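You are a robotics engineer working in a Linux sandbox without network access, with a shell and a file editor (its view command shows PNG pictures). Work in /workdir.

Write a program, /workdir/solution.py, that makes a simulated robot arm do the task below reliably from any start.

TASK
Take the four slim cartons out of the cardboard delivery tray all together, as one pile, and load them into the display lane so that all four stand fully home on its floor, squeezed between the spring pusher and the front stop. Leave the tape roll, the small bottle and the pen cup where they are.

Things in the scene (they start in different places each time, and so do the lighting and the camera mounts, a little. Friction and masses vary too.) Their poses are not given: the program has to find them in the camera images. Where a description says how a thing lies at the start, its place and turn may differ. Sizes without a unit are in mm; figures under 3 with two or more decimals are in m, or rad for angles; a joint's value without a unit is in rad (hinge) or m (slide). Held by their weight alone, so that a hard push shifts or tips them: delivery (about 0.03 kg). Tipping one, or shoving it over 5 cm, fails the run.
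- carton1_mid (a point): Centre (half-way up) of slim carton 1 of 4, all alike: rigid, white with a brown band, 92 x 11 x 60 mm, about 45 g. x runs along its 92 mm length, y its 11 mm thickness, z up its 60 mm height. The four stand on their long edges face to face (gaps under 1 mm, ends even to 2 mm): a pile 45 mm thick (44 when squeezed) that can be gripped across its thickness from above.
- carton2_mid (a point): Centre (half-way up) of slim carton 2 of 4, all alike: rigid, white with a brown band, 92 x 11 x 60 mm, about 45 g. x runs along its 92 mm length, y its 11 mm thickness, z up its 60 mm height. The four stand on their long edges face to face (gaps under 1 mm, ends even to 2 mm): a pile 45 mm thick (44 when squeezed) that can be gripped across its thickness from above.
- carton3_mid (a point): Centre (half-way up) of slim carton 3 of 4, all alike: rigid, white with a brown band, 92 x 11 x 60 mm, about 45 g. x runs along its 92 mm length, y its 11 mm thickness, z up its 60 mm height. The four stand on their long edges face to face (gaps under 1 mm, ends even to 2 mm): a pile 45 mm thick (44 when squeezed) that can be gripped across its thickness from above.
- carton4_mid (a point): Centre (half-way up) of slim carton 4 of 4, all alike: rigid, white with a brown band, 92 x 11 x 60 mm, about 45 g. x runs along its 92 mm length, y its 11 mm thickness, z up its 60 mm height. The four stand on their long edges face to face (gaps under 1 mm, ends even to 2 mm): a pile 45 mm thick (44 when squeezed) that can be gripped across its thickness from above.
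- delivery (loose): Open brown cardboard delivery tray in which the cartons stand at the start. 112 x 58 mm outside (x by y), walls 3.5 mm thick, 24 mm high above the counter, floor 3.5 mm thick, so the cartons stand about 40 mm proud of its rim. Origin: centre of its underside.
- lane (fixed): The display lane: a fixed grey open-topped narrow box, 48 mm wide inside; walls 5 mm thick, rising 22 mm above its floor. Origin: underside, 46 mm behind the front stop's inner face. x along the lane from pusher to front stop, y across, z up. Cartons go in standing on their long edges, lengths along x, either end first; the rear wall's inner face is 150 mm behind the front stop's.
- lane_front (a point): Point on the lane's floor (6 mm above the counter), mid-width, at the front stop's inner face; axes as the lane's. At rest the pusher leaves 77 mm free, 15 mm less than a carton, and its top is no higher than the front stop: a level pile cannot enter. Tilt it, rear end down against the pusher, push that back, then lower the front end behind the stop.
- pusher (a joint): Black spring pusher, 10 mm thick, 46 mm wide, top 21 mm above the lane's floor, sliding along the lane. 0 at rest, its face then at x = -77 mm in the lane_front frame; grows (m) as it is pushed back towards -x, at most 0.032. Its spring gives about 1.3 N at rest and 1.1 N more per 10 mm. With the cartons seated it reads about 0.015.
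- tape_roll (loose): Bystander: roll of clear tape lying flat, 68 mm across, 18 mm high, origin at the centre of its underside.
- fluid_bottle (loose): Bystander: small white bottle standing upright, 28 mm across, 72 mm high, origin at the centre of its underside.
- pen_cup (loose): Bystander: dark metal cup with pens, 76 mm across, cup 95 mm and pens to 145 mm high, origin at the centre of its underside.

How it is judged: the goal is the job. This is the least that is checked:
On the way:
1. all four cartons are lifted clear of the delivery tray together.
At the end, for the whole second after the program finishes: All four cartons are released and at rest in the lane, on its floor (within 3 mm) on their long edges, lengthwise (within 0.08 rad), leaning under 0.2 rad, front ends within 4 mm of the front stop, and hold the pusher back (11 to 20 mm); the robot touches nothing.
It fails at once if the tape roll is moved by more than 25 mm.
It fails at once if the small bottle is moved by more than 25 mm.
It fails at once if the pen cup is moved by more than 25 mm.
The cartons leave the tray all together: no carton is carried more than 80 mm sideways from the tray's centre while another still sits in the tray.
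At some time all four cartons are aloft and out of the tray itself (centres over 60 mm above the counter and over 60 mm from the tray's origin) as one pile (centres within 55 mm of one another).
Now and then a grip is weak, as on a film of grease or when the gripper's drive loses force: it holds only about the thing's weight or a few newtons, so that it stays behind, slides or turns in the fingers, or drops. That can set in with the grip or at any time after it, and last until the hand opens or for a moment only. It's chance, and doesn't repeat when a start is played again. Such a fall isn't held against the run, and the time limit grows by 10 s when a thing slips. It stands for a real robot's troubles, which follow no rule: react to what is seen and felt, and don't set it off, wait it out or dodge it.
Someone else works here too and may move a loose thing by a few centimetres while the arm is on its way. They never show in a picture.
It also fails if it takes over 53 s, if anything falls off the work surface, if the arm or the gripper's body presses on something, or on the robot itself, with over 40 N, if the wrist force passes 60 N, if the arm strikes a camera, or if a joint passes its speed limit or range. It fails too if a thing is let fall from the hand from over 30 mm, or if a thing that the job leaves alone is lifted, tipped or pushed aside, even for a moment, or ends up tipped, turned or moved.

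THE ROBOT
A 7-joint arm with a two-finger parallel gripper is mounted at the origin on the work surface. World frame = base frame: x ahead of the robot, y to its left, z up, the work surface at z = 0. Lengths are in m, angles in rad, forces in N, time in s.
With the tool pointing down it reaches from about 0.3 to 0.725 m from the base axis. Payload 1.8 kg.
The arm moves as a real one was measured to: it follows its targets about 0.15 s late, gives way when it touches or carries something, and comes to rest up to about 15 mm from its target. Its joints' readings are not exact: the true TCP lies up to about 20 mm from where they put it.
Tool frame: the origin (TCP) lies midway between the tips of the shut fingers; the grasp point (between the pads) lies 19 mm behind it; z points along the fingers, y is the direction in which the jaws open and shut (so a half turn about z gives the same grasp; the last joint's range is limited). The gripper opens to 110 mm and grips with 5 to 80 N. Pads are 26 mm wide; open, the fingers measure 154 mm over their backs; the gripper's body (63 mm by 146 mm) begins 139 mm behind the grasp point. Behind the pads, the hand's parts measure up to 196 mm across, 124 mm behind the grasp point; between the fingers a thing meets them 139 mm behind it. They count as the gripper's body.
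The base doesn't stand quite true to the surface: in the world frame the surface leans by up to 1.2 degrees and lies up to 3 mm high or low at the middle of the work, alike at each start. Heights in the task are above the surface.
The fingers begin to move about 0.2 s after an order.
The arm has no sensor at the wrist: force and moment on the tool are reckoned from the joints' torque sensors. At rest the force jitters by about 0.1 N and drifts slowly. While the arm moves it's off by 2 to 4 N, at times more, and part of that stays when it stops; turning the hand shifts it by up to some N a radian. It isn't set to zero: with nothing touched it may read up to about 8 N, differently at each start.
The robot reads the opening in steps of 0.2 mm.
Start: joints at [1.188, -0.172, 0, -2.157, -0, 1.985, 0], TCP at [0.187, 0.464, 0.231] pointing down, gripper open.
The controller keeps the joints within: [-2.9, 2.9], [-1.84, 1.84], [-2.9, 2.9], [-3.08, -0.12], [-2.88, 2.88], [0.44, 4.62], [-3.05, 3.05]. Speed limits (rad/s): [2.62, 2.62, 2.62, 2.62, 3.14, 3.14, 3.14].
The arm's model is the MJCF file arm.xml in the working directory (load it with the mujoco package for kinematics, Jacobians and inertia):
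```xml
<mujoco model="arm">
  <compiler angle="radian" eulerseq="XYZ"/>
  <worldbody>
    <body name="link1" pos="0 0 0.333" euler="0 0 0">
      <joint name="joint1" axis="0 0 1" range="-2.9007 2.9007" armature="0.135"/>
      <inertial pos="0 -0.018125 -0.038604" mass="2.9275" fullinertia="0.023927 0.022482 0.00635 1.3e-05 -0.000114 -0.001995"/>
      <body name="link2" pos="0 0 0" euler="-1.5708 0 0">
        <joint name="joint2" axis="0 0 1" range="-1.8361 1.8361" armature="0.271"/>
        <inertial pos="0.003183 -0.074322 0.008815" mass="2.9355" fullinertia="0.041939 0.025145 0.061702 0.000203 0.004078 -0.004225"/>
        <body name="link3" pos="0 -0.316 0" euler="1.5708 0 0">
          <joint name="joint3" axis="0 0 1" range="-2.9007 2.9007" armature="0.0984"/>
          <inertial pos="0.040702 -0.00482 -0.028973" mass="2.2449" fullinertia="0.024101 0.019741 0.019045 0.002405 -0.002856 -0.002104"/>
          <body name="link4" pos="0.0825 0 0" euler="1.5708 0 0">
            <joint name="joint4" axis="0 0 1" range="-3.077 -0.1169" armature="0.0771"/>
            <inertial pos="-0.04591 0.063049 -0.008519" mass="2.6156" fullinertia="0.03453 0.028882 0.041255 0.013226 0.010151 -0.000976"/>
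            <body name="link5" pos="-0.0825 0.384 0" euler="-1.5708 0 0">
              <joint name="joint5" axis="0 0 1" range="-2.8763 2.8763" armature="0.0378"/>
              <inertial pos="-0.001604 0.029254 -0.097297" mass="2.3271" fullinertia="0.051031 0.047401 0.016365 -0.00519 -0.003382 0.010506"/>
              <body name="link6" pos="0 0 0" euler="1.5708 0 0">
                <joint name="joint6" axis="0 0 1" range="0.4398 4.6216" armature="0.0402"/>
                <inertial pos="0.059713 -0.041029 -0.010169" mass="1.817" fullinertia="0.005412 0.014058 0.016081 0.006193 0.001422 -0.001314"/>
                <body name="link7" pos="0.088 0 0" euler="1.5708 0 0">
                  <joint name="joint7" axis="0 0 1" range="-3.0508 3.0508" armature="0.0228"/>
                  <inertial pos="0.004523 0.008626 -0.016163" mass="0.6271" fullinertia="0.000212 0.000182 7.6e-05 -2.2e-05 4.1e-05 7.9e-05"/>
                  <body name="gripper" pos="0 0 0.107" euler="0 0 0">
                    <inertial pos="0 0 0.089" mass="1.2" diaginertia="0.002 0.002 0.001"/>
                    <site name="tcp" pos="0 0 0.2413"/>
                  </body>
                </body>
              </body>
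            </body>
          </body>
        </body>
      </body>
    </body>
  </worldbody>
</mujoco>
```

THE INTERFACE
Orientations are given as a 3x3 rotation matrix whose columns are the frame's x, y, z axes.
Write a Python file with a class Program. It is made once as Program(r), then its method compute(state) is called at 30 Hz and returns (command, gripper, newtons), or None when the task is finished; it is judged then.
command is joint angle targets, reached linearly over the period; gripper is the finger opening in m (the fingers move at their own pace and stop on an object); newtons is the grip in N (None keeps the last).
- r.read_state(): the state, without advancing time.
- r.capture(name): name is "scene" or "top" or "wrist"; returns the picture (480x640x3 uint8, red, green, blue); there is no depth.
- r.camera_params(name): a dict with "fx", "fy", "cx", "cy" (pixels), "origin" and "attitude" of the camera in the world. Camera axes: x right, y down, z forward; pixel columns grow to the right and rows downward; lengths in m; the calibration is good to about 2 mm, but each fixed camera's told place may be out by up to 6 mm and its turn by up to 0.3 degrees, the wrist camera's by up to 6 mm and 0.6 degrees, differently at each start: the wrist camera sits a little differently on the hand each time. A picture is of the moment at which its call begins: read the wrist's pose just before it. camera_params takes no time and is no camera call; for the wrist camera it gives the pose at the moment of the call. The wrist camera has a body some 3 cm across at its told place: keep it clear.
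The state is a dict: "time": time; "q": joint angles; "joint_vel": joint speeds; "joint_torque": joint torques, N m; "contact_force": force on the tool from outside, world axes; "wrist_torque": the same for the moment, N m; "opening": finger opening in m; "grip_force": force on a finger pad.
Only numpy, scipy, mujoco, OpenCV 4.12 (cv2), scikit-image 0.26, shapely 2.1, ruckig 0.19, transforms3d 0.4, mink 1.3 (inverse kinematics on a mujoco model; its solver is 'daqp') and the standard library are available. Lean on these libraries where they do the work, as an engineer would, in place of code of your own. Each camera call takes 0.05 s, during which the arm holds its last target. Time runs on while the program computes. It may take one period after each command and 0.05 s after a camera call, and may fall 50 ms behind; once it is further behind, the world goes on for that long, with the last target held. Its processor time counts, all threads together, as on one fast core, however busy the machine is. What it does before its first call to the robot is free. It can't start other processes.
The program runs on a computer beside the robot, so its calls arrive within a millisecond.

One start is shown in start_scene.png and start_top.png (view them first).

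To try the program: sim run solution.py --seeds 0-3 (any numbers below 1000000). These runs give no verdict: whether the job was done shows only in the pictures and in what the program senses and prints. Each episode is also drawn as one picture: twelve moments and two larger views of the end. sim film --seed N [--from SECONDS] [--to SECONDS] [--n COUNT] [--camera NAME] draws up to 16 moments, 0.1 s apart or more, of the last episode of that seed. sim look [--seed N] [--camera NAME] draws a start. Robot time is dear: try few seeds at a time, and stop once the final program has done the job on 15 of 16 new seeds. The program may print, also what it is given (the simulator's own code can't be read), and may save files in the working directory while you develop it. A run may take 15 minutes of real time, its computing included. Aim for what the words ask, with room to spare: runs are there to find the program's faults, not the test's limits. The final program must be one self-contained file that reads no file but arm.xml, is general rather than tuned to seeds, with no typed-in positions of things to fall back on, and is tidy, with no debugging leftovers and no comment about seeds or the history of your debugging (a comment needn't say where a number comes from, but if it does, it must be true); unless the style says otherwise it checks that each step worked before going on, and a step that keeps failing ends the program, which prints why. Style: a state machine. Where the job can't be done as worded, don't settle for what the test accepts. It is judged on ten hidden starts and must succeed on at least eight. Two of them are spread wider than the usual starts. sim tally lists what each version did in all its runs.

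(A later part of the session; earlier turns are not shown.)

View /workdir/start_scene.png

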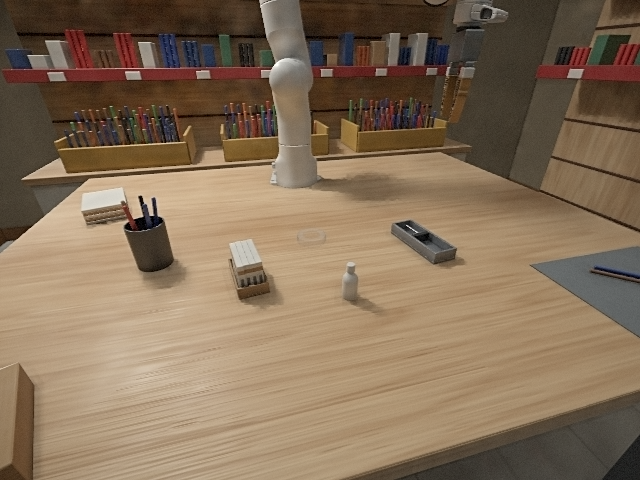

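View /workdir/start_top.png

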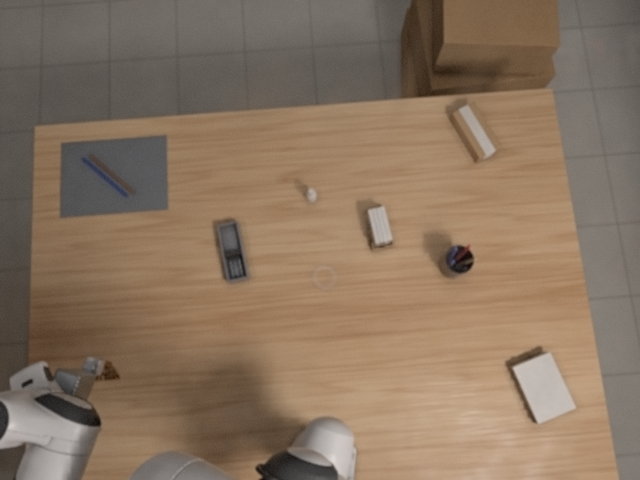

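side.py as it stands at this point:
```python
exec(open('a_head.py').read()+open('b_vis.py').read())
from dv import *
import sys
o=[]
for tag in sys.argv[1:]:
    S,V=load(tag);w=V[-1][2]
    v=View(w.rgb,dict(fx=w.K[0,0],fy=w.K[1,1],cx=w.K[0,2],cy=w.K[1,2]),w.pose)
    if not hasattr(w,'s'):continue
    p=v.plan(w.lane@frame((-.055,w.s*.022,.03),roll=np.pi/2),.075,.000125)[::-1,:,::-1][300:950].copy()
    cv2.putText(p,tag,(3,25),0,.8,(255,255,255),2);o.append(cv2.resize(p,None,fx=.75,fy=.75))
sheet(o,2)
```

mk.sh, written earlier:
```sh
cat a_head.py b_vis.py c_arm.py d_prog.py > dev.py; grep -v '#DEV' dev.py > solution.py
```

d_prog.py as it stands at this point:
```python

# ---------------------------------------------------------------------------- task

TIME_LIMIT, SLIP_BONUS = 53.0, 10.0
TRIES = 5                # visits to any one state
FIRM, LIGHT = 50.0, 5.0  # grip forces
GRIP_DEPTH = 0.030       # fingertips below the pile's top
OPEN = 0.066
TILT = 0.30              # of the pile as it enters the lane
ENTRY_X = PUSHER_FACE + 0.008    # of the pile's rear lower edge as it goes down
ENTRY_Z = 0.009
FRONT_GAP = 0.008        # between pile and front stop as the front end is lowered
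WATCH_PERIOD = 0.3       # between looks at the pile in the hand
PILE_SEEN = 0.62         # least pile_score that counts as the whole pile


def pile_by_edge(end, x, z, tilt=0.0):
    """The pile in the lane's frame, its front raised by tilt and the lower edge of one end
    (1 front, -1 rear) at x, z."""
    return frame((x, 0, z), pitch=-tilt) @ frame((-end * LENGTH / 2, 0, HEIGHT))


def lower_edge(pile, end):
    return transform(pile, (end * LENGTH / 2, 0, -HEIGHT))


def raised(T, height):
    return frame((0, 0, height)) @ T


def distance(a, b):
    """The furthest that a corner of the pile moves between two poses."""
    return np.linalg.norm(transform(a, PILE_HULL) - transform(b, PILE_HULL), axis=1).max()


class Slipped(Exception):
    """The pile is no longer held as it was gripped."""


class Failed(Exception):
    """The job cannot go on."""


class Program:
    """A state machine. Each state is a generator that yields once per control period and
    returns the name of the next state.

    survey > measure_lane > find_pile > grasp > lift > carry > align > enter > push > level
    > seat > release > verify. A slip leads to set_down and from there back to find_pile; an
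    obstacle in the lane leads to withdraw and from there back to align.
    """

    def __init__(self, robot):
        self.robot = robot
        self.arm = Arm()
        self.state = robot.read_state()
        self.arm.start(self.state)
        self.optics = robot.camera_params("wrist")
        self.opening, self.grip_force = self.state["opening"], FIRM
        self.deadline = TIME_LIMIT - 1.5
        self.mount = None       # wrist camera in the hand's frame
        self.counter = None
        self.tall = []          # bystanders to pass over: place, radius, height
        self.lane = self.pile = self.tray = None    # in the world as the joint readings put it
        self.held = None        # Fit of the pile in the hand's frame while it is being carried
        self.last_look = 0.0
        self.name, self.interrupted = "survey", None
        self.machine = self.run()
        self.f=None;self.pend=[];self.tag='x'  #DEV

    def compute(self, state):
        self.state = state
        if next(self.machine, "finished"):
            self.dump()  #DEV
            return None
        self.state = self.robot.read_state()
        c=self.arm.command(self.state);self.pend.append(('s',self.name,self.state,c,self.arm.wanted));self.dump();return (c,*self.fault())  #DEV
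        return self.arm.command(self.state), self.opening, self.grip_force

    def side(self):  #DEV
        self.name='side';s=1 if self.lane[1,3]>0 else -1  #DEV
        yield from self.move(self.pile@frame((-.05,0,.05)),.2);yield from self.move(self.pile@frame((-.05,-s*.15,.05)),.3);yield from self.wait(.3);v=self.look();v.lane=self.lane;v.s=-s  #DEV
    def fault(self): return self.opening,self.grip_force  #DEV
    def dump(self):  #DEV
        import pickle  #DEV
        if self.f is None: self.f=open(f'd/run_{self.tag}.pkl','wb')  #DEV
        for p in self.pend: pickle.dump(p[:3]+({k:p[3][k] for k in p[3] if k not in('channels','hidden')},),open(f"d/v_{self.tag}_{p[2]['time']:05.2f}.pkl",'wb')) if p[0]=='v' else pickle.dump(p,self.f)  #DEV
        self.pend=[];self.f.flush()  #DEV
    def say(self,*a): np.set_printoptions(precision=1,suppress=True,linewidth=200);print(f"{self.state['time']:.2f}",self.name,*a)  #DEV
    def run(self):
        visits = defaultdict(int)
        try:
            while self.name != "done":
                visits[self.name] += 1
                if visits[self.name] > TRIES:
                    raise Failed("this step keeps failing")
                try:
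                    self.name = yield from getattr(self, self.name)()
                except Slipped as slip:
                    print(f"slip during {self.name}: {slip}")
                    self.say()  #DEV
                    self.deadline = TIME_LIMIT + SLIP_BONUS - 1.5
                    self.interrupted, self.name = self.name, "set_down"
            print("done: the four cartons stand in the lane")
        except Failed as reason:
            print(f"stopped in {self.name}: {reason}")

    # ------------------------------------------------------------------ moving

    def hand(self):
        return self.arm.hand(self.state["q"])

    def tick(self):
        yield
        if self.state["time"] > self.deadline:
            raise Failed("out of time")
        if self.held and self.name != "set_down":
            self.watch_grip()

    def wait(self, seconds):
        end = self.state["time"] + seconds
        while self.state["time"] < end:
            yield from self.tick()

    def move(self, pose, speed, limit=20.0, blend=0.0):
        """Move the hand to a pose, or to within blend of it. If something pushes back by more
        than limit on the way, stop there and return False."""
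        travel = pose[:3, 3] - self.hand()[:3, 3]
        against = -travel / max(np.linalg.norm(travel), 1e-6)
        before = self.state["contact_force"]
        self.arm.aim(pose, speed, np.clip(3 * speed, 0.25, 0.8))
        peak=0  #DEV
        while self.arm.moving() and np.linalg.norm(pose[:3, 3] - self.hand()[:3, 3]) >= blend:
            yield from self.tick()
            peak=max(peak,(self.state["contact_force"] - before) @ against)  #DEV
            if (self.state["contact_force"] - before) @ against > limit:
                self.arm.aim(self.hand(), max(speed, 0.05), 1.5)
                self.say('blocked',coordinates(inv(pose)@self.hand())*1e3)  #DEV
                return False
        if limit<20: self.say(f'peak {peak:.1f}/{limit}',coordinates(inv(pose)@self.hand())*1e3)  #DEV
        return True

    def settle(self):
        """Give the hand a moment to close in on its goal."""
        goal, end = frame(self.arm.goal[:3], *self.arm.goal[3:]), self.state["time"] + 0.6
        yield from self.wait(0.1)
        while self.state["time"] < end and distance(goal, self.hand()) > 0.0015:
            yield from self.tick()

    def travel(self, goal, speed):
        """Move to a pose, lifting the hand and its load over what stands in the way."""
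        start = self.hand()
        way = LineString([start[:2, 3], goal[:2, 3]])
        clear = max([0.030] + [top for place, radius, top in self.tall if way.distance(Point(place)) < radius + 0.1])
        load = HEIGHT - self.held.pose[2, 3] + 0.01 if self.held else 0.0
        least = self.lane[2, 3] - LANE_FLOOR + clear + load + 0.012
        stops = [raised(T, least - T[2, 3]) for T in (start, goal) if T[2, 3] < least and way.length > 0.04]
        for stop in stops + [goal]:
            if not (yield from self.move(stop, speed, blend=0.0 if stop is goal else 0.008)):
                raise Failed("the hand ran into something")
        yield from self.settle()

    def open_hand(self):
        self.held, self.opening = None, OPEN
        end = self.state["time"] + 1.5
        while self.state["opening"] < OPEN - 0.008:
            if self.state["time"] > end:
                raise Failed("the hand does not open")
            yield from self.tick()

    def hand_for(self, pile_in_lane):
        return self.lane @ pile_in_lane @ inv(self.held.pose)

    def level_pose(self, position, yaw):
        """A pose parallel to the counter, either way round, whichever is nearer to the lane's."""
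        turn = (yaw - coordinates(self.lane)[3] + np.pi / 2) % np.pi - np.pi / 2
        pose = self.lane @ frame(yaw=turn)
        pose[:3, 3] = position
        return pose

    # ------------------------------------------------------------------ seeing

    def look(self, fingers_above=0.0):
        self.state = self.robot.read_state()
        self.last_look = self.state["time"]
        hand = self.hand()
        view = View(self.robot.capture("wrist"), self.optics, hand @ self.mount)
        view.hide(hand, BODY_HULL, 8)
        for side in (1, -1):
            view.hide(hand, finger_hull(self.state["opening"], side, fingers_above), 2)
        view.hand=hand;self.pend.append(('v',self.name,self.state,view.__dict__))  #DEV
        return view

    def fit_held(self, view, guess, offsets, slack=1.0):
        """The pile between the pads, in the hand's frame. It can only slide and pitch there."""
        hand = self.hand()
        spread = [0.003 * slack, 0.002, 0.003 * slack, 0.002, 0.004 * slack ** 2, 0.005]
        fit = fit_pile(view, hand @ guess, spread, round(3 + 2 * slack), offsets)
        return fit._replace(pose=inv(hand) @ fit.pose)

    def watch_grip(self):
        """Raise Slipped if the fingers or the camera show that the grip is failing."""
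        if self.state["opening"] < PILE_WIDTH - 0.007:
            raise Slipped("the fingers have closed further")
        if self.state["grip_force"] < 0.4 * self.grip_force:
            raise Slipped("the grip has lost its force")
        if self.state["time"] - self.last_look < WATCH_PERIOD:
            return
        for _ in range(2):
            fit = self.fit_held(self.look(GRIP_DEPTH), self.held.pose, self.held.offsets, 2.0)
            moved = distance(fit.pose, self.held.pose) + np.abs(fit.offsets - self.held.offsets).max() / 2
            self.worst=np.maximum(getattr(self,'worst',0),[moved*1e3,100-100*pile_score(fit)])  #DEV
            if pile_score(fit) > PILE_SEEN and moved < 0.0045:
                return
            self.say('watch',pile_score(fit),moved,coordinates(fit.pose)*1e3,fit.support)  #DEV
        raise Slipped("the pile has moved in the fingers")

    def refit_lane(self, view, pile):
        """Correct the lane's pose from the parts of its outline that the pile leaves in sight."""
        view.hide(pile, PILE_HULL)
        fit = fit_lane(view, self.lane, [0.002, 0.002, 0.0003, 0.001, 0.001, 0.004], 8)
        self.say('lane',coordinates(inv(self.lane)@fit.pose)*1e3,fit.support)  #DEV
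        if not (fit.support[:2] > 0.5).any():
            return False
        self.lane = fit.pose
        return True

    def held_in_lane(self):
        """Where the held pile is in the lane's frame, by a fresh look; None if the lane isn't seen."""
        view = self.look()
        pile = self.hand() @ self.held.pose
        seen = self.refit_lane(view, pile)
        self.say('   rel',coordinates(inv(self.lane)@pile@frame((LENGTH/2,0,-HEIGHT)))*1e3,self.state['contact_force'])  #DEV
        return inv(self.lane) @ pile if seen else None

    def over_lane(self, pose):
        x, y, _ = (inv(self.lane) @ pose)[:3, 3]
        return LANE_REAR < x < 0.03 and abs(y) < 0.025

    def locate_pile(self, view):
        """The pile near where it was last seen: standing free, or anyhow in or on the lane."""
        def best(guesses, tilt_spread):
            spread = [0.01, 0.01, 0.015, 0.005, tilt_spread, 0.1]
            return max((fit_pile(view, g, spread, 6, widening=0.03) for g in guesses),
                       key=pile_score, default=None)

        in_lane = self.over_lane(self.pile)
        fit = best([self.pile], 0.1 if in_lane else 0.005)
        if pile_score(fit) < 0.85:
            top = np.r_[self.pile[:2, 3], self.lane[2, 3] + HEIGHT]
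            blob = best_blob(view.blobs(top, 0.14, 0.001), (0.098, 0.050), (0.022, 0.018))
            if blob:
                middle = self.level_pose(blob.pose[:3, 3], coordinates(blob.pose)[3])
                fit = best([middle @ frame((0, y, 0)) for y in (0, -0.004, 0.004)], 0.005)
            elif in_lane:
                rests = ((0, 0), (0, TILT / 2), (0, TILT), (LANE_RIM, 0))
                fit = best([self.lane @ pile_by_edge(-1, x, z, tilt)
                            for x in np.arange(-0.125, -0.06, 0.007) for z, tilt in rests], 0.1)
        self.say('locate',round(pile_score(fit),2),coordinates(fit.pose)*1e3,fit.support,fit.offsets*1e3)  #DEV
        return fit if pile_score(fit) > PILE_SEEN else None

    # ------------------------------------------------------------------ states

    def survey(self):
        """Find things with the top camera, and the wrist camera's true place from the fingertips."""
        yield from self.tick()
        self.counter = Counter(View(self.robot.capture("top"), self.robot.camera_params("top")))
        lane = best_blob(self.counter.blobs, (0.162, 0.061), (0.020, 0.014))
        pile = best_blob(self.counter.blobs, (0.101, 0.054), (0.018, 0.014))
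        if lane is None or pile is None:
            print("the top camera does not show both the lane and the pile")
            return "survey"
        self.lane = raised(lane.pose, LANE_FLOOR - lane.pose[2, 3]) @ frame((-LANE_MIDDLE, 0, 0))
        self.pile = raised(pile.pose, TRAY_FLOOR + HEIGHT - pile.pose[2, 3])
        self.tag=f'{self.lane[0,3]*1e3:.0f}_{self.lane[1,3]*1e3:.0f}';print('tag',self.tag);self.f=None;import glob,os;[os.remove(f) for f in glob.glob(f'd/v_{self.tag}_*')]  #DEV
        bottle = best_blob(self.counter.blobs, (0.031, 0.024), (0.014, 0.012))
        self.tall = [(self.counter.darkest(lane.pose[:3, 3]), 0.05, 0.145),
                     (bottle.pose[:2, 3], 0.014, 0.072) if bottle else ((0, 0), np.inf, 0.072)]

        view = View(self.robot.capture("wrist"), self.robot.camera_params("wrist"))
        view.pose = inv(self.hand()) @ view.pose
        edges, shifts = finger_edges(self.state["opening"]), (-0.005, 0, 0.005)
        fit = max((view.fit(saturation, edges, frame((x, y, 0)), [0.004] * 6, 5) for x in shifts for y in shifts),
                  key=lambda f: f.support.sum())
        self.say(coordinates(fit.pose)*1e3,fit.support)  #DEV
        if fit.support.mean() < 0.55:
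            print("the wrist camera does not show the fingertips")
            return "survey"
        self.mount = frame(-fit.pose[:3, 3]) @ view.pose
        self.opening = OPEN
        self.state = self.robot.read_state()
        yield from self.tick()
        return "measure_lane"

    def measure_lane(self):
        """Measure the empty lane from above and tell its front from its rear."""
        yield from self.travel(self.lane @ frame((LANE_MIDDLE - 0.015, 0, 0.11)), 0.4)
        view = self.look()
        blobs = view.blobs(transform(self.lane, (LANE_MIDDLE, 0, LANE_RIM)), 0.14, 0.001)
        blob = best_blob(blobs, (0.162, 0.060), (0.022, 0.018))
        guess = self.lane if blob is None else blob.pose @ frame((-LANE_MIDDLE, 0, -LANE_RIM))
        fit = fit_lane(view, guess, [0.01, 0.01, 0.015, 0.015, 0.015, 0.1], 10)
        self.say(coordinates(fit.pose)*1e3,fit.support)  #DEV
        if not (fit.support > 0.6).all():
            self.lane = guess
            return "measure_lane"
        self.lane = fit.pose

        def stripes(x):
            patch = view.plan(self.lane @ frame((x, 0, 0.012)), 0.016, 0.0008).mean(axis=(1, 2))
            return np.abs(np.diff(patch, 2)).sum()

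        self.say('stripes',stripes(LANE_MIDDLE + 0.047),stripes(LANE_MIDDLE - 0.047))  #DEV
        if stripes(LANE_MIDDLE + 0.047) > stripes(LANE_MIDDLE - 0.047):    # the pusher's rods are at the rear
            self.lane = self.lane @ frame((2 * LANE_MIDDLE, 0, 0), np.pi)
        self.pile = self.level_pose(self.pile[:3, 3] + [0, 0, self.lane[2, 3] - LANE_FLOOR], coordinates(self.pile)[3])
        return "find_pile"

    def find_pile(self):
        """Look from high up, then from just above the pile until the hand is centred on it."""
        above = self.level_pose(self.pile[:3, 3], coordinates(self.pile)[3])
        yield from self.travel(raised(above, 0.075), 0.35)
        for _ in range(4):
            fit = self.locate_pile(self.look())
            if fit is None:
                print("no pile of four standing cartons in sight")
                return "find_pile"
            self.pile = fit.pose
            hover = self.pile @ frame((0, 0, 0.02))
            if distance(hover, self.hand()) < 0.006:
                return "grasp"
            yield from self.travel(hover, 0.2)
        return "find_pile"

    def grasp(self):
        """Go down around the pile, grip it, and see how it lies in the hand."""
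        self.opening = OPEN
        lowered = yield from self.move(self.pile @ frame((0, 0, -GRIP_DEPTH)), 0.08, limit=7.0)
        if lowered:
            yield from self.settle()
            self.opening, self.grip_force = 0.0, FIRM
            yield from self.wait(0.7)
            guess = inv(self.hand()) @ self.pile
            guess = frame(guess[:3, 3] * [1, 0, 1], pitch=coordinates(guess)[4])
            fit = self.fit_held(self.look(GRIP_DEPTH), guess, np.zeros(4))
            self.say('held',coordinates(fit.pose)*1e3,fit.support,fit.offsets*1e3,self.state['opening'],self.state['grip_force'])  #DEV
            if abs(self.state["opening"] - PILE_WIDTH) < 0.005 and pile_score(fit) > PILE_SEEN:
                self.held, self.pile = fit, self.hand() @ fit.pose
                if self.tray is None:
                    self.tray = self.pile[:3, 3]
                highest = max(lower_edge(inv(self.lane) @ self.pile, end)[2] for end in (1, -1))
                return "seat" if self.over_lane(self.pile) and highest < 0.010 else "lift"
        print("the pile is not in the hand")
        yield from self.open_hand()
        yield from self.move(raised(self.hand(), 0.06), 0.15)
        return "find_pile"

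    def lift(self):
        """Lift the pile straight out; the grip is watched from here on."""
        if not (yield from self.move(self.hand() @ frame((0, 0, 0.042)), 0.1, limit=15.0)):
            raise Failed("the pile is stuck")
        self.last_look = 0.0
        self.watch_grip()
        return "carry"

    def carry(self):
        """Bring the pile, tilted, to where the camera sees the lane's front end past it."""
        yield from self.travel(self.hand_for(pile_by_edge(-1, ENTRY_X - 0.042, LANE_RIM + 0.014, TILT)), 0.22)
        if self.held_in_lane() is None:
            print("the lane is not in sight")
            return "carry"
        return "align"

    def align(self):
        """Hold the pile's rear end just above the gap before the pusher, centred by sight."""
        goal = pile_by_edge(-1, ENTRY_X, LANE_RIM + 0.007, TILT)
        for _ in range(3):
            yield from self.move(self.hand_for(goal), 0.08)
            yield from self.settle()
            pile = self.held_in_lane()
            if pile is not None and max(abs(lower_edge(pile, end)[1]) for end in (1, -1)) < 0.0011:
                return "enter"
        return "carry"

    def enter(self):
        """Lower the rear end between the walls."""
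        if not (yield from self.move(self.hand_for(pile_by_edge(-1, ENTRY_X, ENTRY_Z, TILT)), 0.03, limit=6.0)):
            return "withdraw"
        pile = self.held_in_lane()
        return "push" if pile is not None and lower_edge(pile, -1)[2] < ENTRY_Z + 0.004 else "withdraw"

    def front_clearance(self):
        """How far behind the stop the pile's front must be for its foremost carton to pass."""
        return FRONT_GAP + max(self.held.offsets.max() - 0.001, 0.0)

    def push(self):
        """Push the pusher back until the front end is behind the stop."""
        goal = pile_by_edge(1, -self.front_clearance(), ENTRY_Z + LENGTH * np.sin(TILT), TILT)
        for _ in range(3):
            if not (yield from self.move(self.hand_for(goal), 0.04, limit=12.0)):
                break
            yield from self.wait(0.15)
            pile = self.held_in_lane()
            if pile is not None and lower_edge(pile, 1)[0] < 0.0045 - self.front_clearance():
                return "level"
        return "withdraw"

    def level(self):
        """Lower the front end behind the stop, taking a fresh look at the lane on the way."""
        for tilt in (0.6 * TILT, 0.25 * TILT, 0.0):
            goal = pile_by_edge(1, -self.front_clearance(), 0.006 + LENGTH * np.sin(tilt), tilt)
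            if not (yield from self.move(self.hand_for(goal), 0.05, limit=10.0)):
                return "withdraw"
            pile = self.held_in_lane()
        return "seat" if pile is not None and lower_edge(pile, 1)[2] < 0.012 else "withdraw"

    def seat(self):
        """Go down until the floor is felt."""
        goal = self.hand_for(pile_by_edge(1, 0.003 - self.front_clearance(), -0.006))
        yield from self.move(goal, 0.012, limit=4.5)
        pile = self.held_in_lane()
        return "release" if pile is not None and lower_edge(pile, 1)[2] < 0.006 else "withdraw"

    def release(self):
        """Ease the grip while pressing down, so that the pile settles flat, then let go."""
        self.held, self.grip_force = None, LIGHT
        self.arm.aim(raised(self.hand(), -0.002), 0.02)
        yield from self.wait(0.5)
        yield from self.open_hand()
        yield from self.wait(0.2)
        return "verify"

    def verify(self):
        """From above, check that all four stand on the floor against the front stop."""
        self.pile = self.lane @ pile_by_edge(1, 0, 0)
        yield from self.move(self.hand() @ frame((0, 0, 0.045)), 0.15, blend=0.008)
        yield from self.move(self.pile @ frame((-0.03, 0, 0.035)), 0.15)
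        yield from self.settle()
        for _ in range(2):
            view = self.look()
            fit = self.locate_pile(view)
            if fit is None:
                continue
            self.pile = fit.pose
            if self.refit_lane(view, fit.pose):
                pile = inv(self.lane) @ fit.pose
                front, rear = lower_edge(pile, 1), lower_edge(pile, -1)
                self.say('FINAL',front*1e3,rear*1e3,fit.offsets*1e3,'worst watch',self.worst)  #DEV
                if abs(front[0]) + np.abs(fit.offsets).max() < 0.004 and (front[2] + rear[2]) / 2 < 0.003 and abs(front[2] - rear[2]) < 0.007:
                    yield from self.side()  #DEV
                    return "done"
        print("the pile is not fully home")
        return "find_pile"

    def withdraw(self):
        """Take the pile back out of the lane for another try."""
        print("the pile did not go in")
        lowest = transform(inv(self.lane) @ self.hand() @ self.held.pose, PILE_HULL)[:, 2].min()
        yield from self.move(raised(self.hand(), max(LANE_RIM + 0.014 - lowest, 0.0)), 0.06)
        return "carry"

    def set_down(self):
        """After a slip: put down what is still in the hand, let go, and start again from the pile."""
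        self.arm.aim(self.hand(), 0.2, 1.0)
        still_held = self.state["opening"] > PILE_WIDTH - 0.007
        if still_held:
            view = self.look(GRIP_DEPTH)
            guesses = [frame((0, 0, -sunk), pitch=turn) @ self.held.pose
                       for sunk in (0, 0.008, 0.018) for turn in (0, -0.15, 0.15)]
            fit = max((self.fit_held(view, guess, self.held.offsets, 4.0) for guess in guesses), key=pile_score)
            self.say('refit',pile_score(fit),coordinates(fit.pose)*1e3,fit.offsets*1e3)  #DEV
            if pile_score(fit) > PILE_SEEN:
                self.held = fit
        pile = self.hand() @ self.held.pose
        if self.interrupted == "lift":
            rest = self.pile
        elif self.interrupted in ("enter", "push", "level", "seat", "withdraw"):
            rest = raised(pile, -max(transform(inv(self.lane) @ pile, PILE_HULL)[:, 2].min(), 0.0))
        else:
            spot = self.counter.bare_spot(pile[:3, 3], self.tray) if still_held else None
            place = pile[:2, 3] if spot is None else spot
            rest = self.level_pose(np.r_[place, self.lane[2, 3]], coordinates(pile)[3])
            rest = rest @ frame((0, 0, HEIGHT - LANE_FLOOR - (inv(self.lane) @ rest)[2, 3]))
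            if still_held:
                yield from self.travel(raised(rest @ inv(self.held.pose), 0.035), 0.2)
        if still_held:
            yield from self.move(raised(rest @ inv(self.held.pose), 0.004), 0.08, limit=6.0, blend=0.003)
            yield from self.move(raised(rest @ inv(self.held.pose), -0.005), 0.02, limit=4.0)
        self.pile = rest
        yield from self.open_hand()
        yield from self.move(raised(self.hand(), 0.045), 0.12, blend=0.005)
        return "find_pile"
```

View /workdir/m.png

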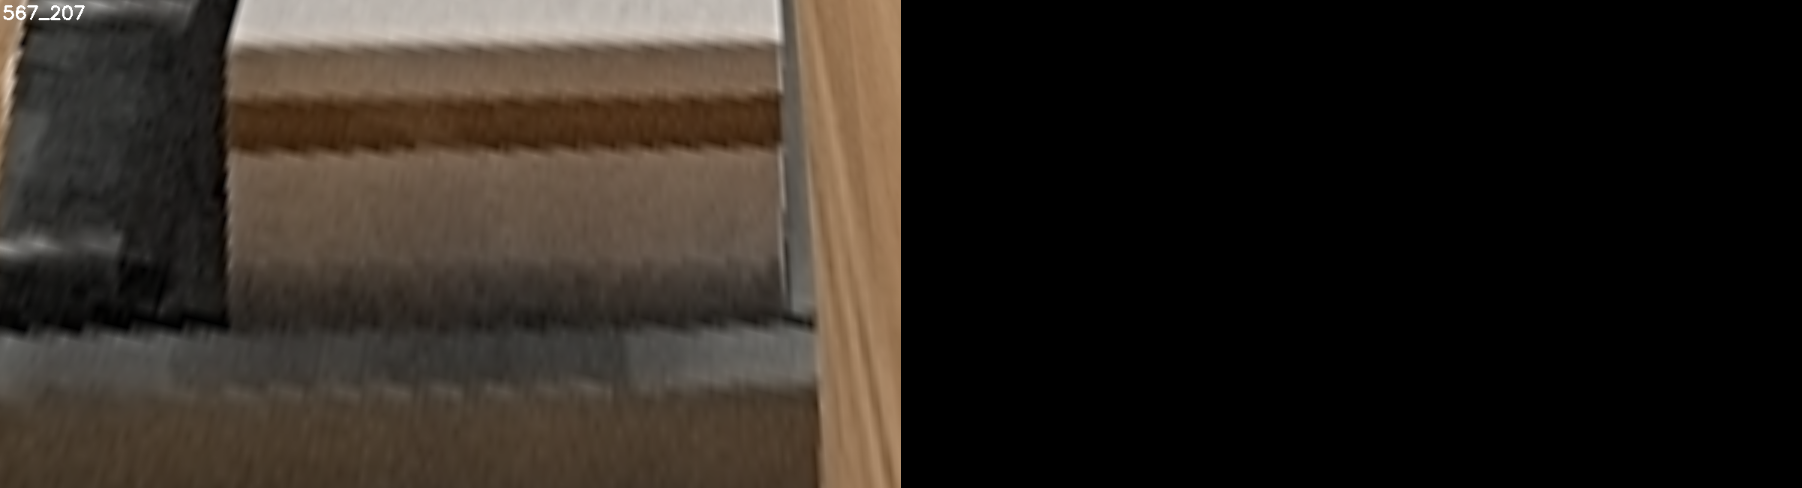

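```bash
cd /workdir; rm d/v_* d/run_*; python - <<'E'
s=open('d_prog.py').read()
s=s.replace("[0.002, 0.002, 0.0003, 0.001, 0.001, 0.004], 8)","[0.002, 0.002, 1e-5, 1e-5, 1e-5, 0.004], 10)")
s=s.replace('''        yield from self.move(goal, 0.012, limit=4.5)
        pile = self.held_in_lane()
        return "release" if pile is not None and lower_edge(pile, 1)[2] < 0.006 else "withdraw"
''','''        felt = not (yield from self.move(goal, 0.012, limit=4.5))
        pile = self.held_in_lane()
        if pile is None or pile[2, 3] > HEIGHT + 0.006:
            return "withdraw"
        if felt:
            self.lane = self.lane @ frame((0, 0, pile[2, 3] - HEIGHT))
        return "release"
''')
i=s.index('    def verify(');j=s.index('    def withdraw(')
s=s[:i]+'''    def verify(self):
        """From above, check that all four stand on the floor against the front stop."""
        self.pile = self.lane @ pile_by_edge(1, 0, 0)
        yield from self.move(self.hand() @ frame((0, 0, GRIP_DEPTH + 0.025)), 0.12)
        yield from self.settle()
        for _ in range(2):
            view = self.look()
            fit = self.locate_pile(view)
            if fit is None or not self.refit_lane(view, fit.pose):
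                continue
            self.pile = fit.pose
            x, _, z, yaw, pitch, _ = coordinates(inv(self.lane) @ fit.pose)
            gap = -LENGTH / 2 - x - fit.offsets.min()
            self.say('FINAL',np.array([gap,z-HEIGHT,yaw,pitch])*1e3,fit.offsets*1e3,'worst watch',self.worst)  #DEV
            if abs(gap) < 0.004 and z < HEIGHT + 0.003 and abs(yaw) < 0.06 and abs(pitch) < 0.08:
                if SIDE: yield from self.side()  #DEV
                return "done"
        if self.deadline - self.state["time"] < 10.0:
            raise Failed("the pile does not look fully home and there is no time to seat it again")
        print("the pile does not look fully home")
        return "find_pile"

'''+s[j:]
s=s.replace('''            self.pile = fit.pose
            hover =''','''            self.pile = fit.pose
            if abs(coordinates(inv(self.lane) @ fit.pose)[4]) < 0.08:    # loose cartons fan out and mimic a slope
                self.pile = self.level_pose(fit.pose[:3, 3], coordinates(fit.pose)[3])
            hover =''')
s=s.replace("class Slipped","SIDE=1  #DEV\nclass Slipped")
s=s.replace("        if limit<20: self.say","        if limit<20 and peak>.75*limit: self.say")
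s=s.replace("        self.say('lane',","        if np.nanmin(np.r_[fit.support[:3],1])<.6: self.say('lane',")
s=s.replace("        self.say('   rel',","        if self.name!='level' or abs(coordinates(inv(self.lane)@pile)[4]+.18)<.04: self.say('   rel',")
open('d_prog.py','w').write(s)
E
sh mk.sh; sim run dev.py --seeds 8-13 > o.txt; cat o.txt; python side.py $(grep -o 'tag .*' o.txt | cut -c5-)
```

View /workdir/m.png

```text
seed 8: ran (25.62 s)
  peaks (forces smoothed over 0.04 s; joint_speed as a share of its limit): {'wrist_N': 4.89, 'joint_speed': 0.47}
  printed:
    tag 525_-145
    0.03 survey [ 0.7  1.8  0.9 -4.7  1.2 -2.4] [1.  1.  0.8 1.  1.  0.9]
    2.63 measure_lane [ 536.5 -153.7   15.3  191.1   -8.2   -8.5] [1. 1. 1. 1.]
    2.63 measure_lane stripes 58.235772357723604 961.6260162601626
    4.92 find_pile locate 1.0 [566.8 174.2  70.6  74.7  -9.8  -7.7] [1. 1. 1. 1. 1. 1. 1. 1. 1. 1. 1. 1. 1.] [ 0.2 -0.3  0.4 -0.3]
    6.43 find_pile locate 1.0 [565.5 174.7  70.5  75.3 -10.7  -7.8] [1. 1. 1. 1. 1. 1. 1. 1. 1. 1. 1. 1. 1.] [ 0.1 -0.3  0.5 -0.2]
    8.48 grasp held [-1.  -0.3 31.1  2.6  0.2  0.1] [1.  0.9 1.  1.  1.  1.  1.  1.  1.  1.  1.  0.8 1. ] [ 0.  -0.3  0.5 -0.1] 0.04171 49.99623284052511
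    12.17 carry    rel [ -21.4    1.3   63.3    8.  -302.9   -3.2] [-3.3  3.8 -2.1]
    13.37 align    rel [  17.9   -0.7   55.5   -1.4 -297.5    3. ] [-2.4  5.  -2.8]
    14.43 enter    rel [  19.4   -1.3   36.     0.6 -301.9   -3.1] [-1.8  4.9 -2. ]
    15.75 push    rel [  -5.    -0.2   38.4    1.5 -305.3   -4.3] [ 0.8  5.1 -2. ]
    16.75 level    rel [  -7.    -1.1   24.1   -4.5 -182.1   -1.1] [1.1 6.  0.8]
    18.52 level lane [ 0.9  0.4 -0.   1.4 -0.  -0. ] [1. 1. 0. 1.]
    19.23 seat blocked [-1.3 -0.3  6.8  0.7 -1.  -1.4]
    19.23 seat lane [ 0.2  0.2 -0.   1.2 -0.  -0. ] [1. 1. 0. 1.]
    19.23 seat    rel [-6.4 -0.5  0.9 -0.4 -1.  -1.4] [-1.2  6.4  4.7]
    21.95 verify locate 1.0 [ 489.4 -161.    75.8  188.6  -23.7   -8.8] [1. 1. 1. 1. 1. 1. 1. 1. 1. 1. 1. 1. 1.] [-0.2 -0.   0.   0.2]
    21.95 verify lane [ 0.9 -1.3 -0.  -4.1 -0.  -0. ] [1. 1. 0. 1.]
    21.95 verify FINAL [  2.2   0.1  -4.  -15.5] [-0.2 -0.   0.   0.2] worst watch [ 2.3 14.8]
    done: the four cartons stand in the lane
seed 9: ran (26.82 s, 0.06 s of it while the program computed)
  peaks (forces smoothed over 0.04 s; joint_speed as a share of its limit): {'wrist_N': 6.18, 'joint_speed': 0.45}
  printed:
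    tag 543_252
    0.03 survey [ 2.4 -2.3  0.3  2.  -0.3  0.9] [1.  1.  0.9 1.  1.  0.9]
    2.33 measure_lane [551.1 256.   14.1 190.1 -18.2  -2.2] [1. 1. 1. 1.]
    2.33 measure_lane stripes 90.65853658536578 862.3821138211383
    4.71 find_pile locate 1.0 [ 700.5 -148.8   75.4  400.5  -17.6   -6.9] [1. 1. 1. 1. 1. 1. 1. 1. 1. 1. 1. 1. 1.] [-0.6  0.2  0.1  0.3]
    5.69 find_pile locate 0.96 [ 699.3 -148.2   75.4  401.9  -17.4   -6.9] [1.  0.7 1.  1.  1.  1.  1.  1.  1.  1.  1.  1.  1. ] [-0.6  0.3  0.   0.3]
    7.74 grasp held [-0.4  0.5 30.   0.7  0.1 -0.3] [1.  0.2 1.  1.  1.  1.  1.  1.  1.  1.  1.  1.  1. ] [-0.7  0.3  0.   0.4] 0.04171 50.00032400746932
    13.01 carry lane [-3.   3.8  0.   1.3 -0.  -0. ] [1.  1.  0.1 1. ]
    13.01 carry    rel [ -19.    -2.5   63.1    0.7 -302.1    0.8] [-2.9 -2.7 -2.7]
    14.36 align    rel [  17.8    0.7   55.8    1.8 -296.4   -2.1] [-2.7 -3.3 -4.3]
    15.43 enter    rel [  20.4    0.9   36.4    0.6 -302.9    2.2] [-3.3 -2.5 -3.2]
    16.77 push    rel [  -5.7   -0.7   38.6   -1.4 -305.8    1. ] [-0.4 -2.1 -3.3]
    17.81 level    rel [  -6.3    1.5   24.6    1.5 -183.4    1.8] [ 0.6 -3.   0.1]
    20.48 seat blocked [-0.5  1.   6.6 -1.3 -1.   2.8]
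    20.48 seat    rel [-5.2  1.   0.6 -2.3 -1.   2.8] [-1.2 -2.7  1.1]
    23.16 verify locate 1.0 [503.  247.3  74.5 187.1 -36.3  -3.5] [1. 1. 1. 1. 1. 1. 1. 1. 1. 1. 1. 1. 1.] [-0.3  0.1  0.1  0. ]
    23.16 verify lane [ 3.9 -0.3 -0.  -2.2 -0.  -0. ] [1. 1. 0. 1.]
    23.16 verify FINAL [  2.4   0.8  -3.6 -18. ] [-0.3  0.1  0.1  0. ] worst watch [ 0.9 13.1]
    done: the four cartons stand in the lane
seed 10: ran (30.15 s, 0.05 s of it while the program computed)
  peaks (forces smoothed over 0.04 s; joint_speed as a share of its limit): {'wrist_N': 7.16, 'joint_speed': 0.45}
  printed:
    tag 606_-190
    0.03 survey [-1.2  4.2 -3.2  1.7 -0.2  2.2] [1.  1.  0.8 1.  1.  0.9]
    2.68 measure_lane [ 620.4 -198.6   16.4 -247.7  -16.2   -1.9] [1. 1. 1. 1.]
    2.68 measure_lane stripes 104.86178861788618 896.7154471544715
    4.90 find_pile locate 1.0 [544.2 136.9  70.8 375.8 -12.3 -11.8] [1. 1. 1. 1. 1. 1. 1. 1. 1. 1. 1. 1. 1.] [ 0.2 -0.2 -0.1  0.1]
    5.95 find_pile locate 0.91 [543.1 136.9  70.8 377.5 -12.1 -11.7] [1.  0.3 1.  1.  1.  1.  1.  1.  1.  1.  1.  1.  1. ] [ 0.2 -0.2 -0.  -0. ]
    8.00 grasp held [-1.4  0.5 29.4  0.4  0.9 -0.1] [1.  0.3 1.  1.  1.  nan 1.  1.  1.  1.  0.6 1.  1. ] [ 0.6 -0.6  0.2 -0.2] 0.04171 49.998101878438774
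    11.57 carry    rel [ -22.7   -1.3   62.1   -7.4 -303.1    2.5] [3.5 4.8 0.3]
    13.30 align    rel [  18.4   -1.3   55.9   -1.3 -298.5   -0.2] [3.5 4.3 0.7]
    13.70 align    rel [  19.5   -1.1   55.9    0.2 -298.4   -0.2] [3.5 4.3 0.7]
    14.73 align    rel [  19.7   -1.1   55.6   -4.6 -301.8    0.3] [3.4 4.8 0.5]
    16.18 carry    rel [ -26.     0.8   63.2    3.5 -297.7   -0.5] [ 2.9  4.9 -0.5]
    17.50 align    rel [  20.5   -0.    56.2   -1.6 -301.8    1.2] [2.5 4.8 0.3]
    18.53 enter    rel [  19.6   -0.8   35.8    1.  -299.1   -1.3] [3.2 4.8 0.4]
    19.88 push    rel [  -6.1   -0.2   38.8   -1.  -306.2   -1.3] [ 6.2  3.1 -0.1]
    20.92 level    rel [  -5.2    0.5   25.7   -3.  -185.2    0.1] [5.9 3.5 2.8]
    23.77 seat blocked [-0.1  0.5  5.6 -0.9 -1.5 -0.5]
    23.77 seat    rel [-4.8  0.3 -0.3 -2.6 -1.5 -0.5] [4.4 4.8 7.5]
    26.48 verify locate 0.99 [ 573.3 -186.2   75.8 -249.3  -17.4   -3.2] [1.  1.  1.  1.  1.  1.  1.  1.  1.  1.  1.  1.  0.8] [-0.1 -0.  -0.   0.1]
    26.48 verify FINAL [ 0.6  0.5 -3.8 -1.1] [-0.1 -0.  -0.   0.1] worst watch [ 2.3 20.1]
    done: the four cartons stand in the lane
seed 11: ran (29.22 s, 0.05 s of it while the program computed)
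  peaks (forces smoothed over 0.04 s; joint_speed as a share of its limit): {'wrist_N': 6.25, 'joint_speed': 0.55}
  printed:
    tag 424_-279
    0.03 survey [-2.3 -2.3 -2.8 -2.3  0.9 -2.4] [1.  1.  0.9 0.7 1.  0.9]
    3.38 measure_lane [ 439.2 -293.2   16.7 -337.2  -16.5  -13. ] [1. 1. 1. 1.]
    3.38 measure_lane stripes 70.33333333333334 1036.60162601626
    6.20 find_pile locate 0.99 [ 608.1  270.7   74.  -502.1  -18.7   -9.6] [1.  1.  1.  1.  1.  1.  1.  1.  1.  0.8 1.  1.  1. ] [ 0.4 -0.4  0.2 -0.3]
    7.22 find_pile locate 1.0 [ 606.5  271.7   71.2 -499.9  -18.5   -9.6] [1. 1. 1. 1. 1. 1. 1. 1. 1. 1. 1. 1. 1.] [ 0.4 -0.3  0.3 -0.3]
    9.30 grasp held [-0.6 -0.5 30.3 -0.8 -1.2  0.2] [1. 1. 1. 1. 1. 1. 1. 1. 1. 1. 1. 1. 1.] [ 0.1 -0.4  0.4 -0.1] 0.041904 49.97464633517666
    15.20 carry    rel [ -21.1   -1.7   63.7    0.9 -303.5   -1.3] [-4.5  3.4 -2.8]
    16.93 align    rel [  18.2   -0.4   55.    -1.6 -296.9    1.2] [-4.3  3.7 -4. ]
    18.00 enter    rel [  19.8   -0.3   36.8    3.1 -303.1   -1.2] [-3.4  3.5 -4. ]
    19.23 push    rel [  -4.2    0.7   39.2    2.  -306.7   -1.5] [-1.1  3.7 -3.2]
    20.27 level    rel [  -5.9   -1.9   24.2   -3.8 -183.1   -3.1] [ 0.2  2.1 -2.7]
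    22.08 level lane [ 0.7  0.1 -0.   1.6 -0.  -0. ] [1. 1. 0. 1.]
    22.90 seat blocked [-1.2 -0.6  6.9 -2.2 -1.7 -2.2]
    22.90 seat    rel [-3.8 -1.   1.  -3.8 -1.7 -2.2] [-1.3  3.8  3.2]
    25.58 verify locate 1.0 [ 394.5 -275.3   76.4 -336.4  -23.7  -13. ] [1. 1. 1. 1. 1. 1. 1. 1. 1. 1. 1. 1. 1.] [-0.1 -0.1  0.   0.2]
    25.58 verify lane [ 3.7 -1.3 -0.  -3.2 -0.  -0. ] [1. 1. 0. 1.]
    25.58 verify FINAL [ 2.3 -0.4 -1.2 -7.2] [-0.1 -0.1  0.   0.2] worst watch [ 2.9 12.5]
    done: the four cartons stand in the lane
seed 12: ran (25.92 s, 0.05 s of it while the program computed)
  peaks (forces smoothed over 0.04 s; joint_speed as a share of its limit): {'wrist_N': 7.05, 'joint_speed': 0.32}
  printed:
    tag 574_166
    0.03 survey [ 4.   1.   4.  -2.5  1.6  0.9] [1.  1.  0.9 1.  1.  0.9]
    2.15 measure_lane [ 589.   164.6   13.8 -233.5  -17.2    4.9] [1. 1. 1. 1.]
    2.15 measure_lane stripes 86.48780487804868 739.30081300813
    3.90 find_pile locate 1.0 [ 583.4 -127.8   73.2 -161.2  -17.7    3.7] [1. 1. 1. 1. 1. 1. 1. 1. 1. 1. 1. 1. 1.] [ 0.1 -1.   0.4  0.5]
    4.92 find_pile locate 1.0 [ 582.4 -127.5   72.9 -159.4  -18.5    2.9] [1. 1. 1. 1. 1. 1. 1. 1. 1. 1. 1. 1. 1.] [ 0.1 -1.   0.3  0.5]
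    6.97 grasp held [-1.4 -0.5 30.1  0.4  0.7  0. ] [1. 1. 1. 1. 1. 1. 1. 1. 1. 1. 1. 1. 1.] [ 0.1 -1.1  0.4  0.6] 0.04171 49.99615961370637
    11.80 carry    rel [ -19.4   -2.3   62.3   -5.3 -300.7    2.3] [ 1.3  3.7 -3. ]
    13.50 align    rel [  17.7    0.4   55.3    2.3 -296.3   -4. ] [ 0.8  5.5 -3.2]
    14.57 enter    rel [  19.8    1.4   36.7   -2.5 -303.2    3.2] [ 1.6  4.1 -2.3]
    15.88 push    rel [  -4.4   -0.6   38.4   -3.  -305.4    2.1] [ 5.3  4.3 -2.8]
    16.88 level    rel [  -6.4    1.7   25.     3.  -184.7    3.8] [ 5.6  2.7 -0.3]
    19.53 seat blocked [-0.1  1.1  6.4 -2.6 -1.2  2.3]
    19.53 seat    rel [-5.1  1.1  0.4 -2.8 -1.2  2.3] [4.3 4.2 3.3]
    22.25 verify locate 1.0 [ 542.   175.9   72.8 -234.3  -26.5    4.8] [1. 1. 1. 1. 1. 1. 1. 1. 1. 1. 1. 1. 1.] [-0.   0.   0.  -0.1]
    22.25 verify FINAL [ 0.8 -0.5 -2.2 -9.3] [-0.   0.   0.  -0.1] worst watch [2.3 7.5]
    done: the four cartons stand in the lane
seed 13: ran (25.47 s)
  peaks (forces smoothed over 0.04 s; joint_speed as a share of its limit): {'wrist_N': 5.99, 'joint_speed': 0.27}
  printed:
    tag 596_230
    0.03 survey [ 2.3 -3.2  1.8 -1.5 -2.4 -1.5] [1. 1. 1. 1. 1. 1.]
    2.07 measure_lane [ 607.8  229.8   15.4 -175.2  -25.9   -0.4] [1. 1. 1. 1.]
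    2.07 measure_lane stripes 74.471544715447 1019.308943089431
    3.95 find_pile locate 1.0 [ 506.  -135.    73.1 -305.3  -26.1    2.1] [1. 1. 1. 1. 1. 1. 1. 1. 1. 1. 1. 1. 1.] [ 0.6 -0.4 -0.8  0.5]
    4.97 find_pile locate 1.0 [ 504.8 -133.9   72.9 -304.4  -26.1    1.6] [1. 1. 1. 1. 1. 1. 1. 1. 1. 1. 1. 1. 1.] [ 0.8 -0.3 -0.9  0.5]
    7.02 grasp held [-2.   0.6 29.2  1.1  2.1 -0.3] [1.  0.1 1.  1.  1.  1.  1.  1.  1.  1.  1.  1.  1. ] [ 0.7 -0.4 -0.8  0.5] 0.04171 50.00030097502531
    10.73 carry    rel [ -17.5   -4.6   63.5   -6.5 -302.4   -1.4] [ 0.9  6.8 -1.1]
    12.43 align    rel [  18.2    1.7   55.6    3.  -299.5    1. ] [ 0.   7.  -1.3]
    12.93 align    rel [  18.4    0.4   55.2    1.  -298.3   -0.2] [-0.1  7.  -0.8]
    14.00 enter peak 5.8/6.0 [-1.7 -0.4 -2.1 -0.8  3.1 -3. ]
    14.00 enter    rel [  17.9   -0.3   33.6    0.6 -296.8   -2.8] [ 0.7  7.7 -0.7]
    15.32 push    rel [  -5.3   -0.8   37.6   -2.8 -302.8    2.3] [ 4.1  7.1 -1.8]
    16.32 level    rel [  -6.7    1.1   25.    -0.2 -183.9    3.3] [4.7 5.2 0.5]
    19.12 seat blocked [ 0.1  1.4  5.3 -0.4 -1.4  2. ]
    19.12 seat    rel [-4.5  1.4 -0.7 -2.1 -1.4  2. ] [3.9 6.3 5.4]
    21.80 verify locate 1.0 [ 559.8  239.    75.4 -177.8  -53.4   -1.7] [1. 1. 1. 1. 1. 1. 1. 1. 1. 1. 1. 1. 1.] [ 0.1  0.1 -0.  -0.2]
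    21.80 verify FINAL [  0.7   2.   -4.8 -27.6] [ 0.1  0.1 -0.  -0.2] worst watch [ 0.8 18.3]
    done: the four cartons stand in the lane
seed 8 drawn, picture: /workdir/pics/film_31_8.png
seed 9 drawn, picture: /workdir/pics/film_31_9.png
seed 10 drawn, picture: /workdir/pics/film_31_10.png
seed 11 drawn, picture: /workdir/pics/film_31_11.png
seed 12 drawn, picture: /workdir/pics/film_31_12.png
seed 13 drawn, picture: /workdir/pics/film_31_13.png
6 run
```

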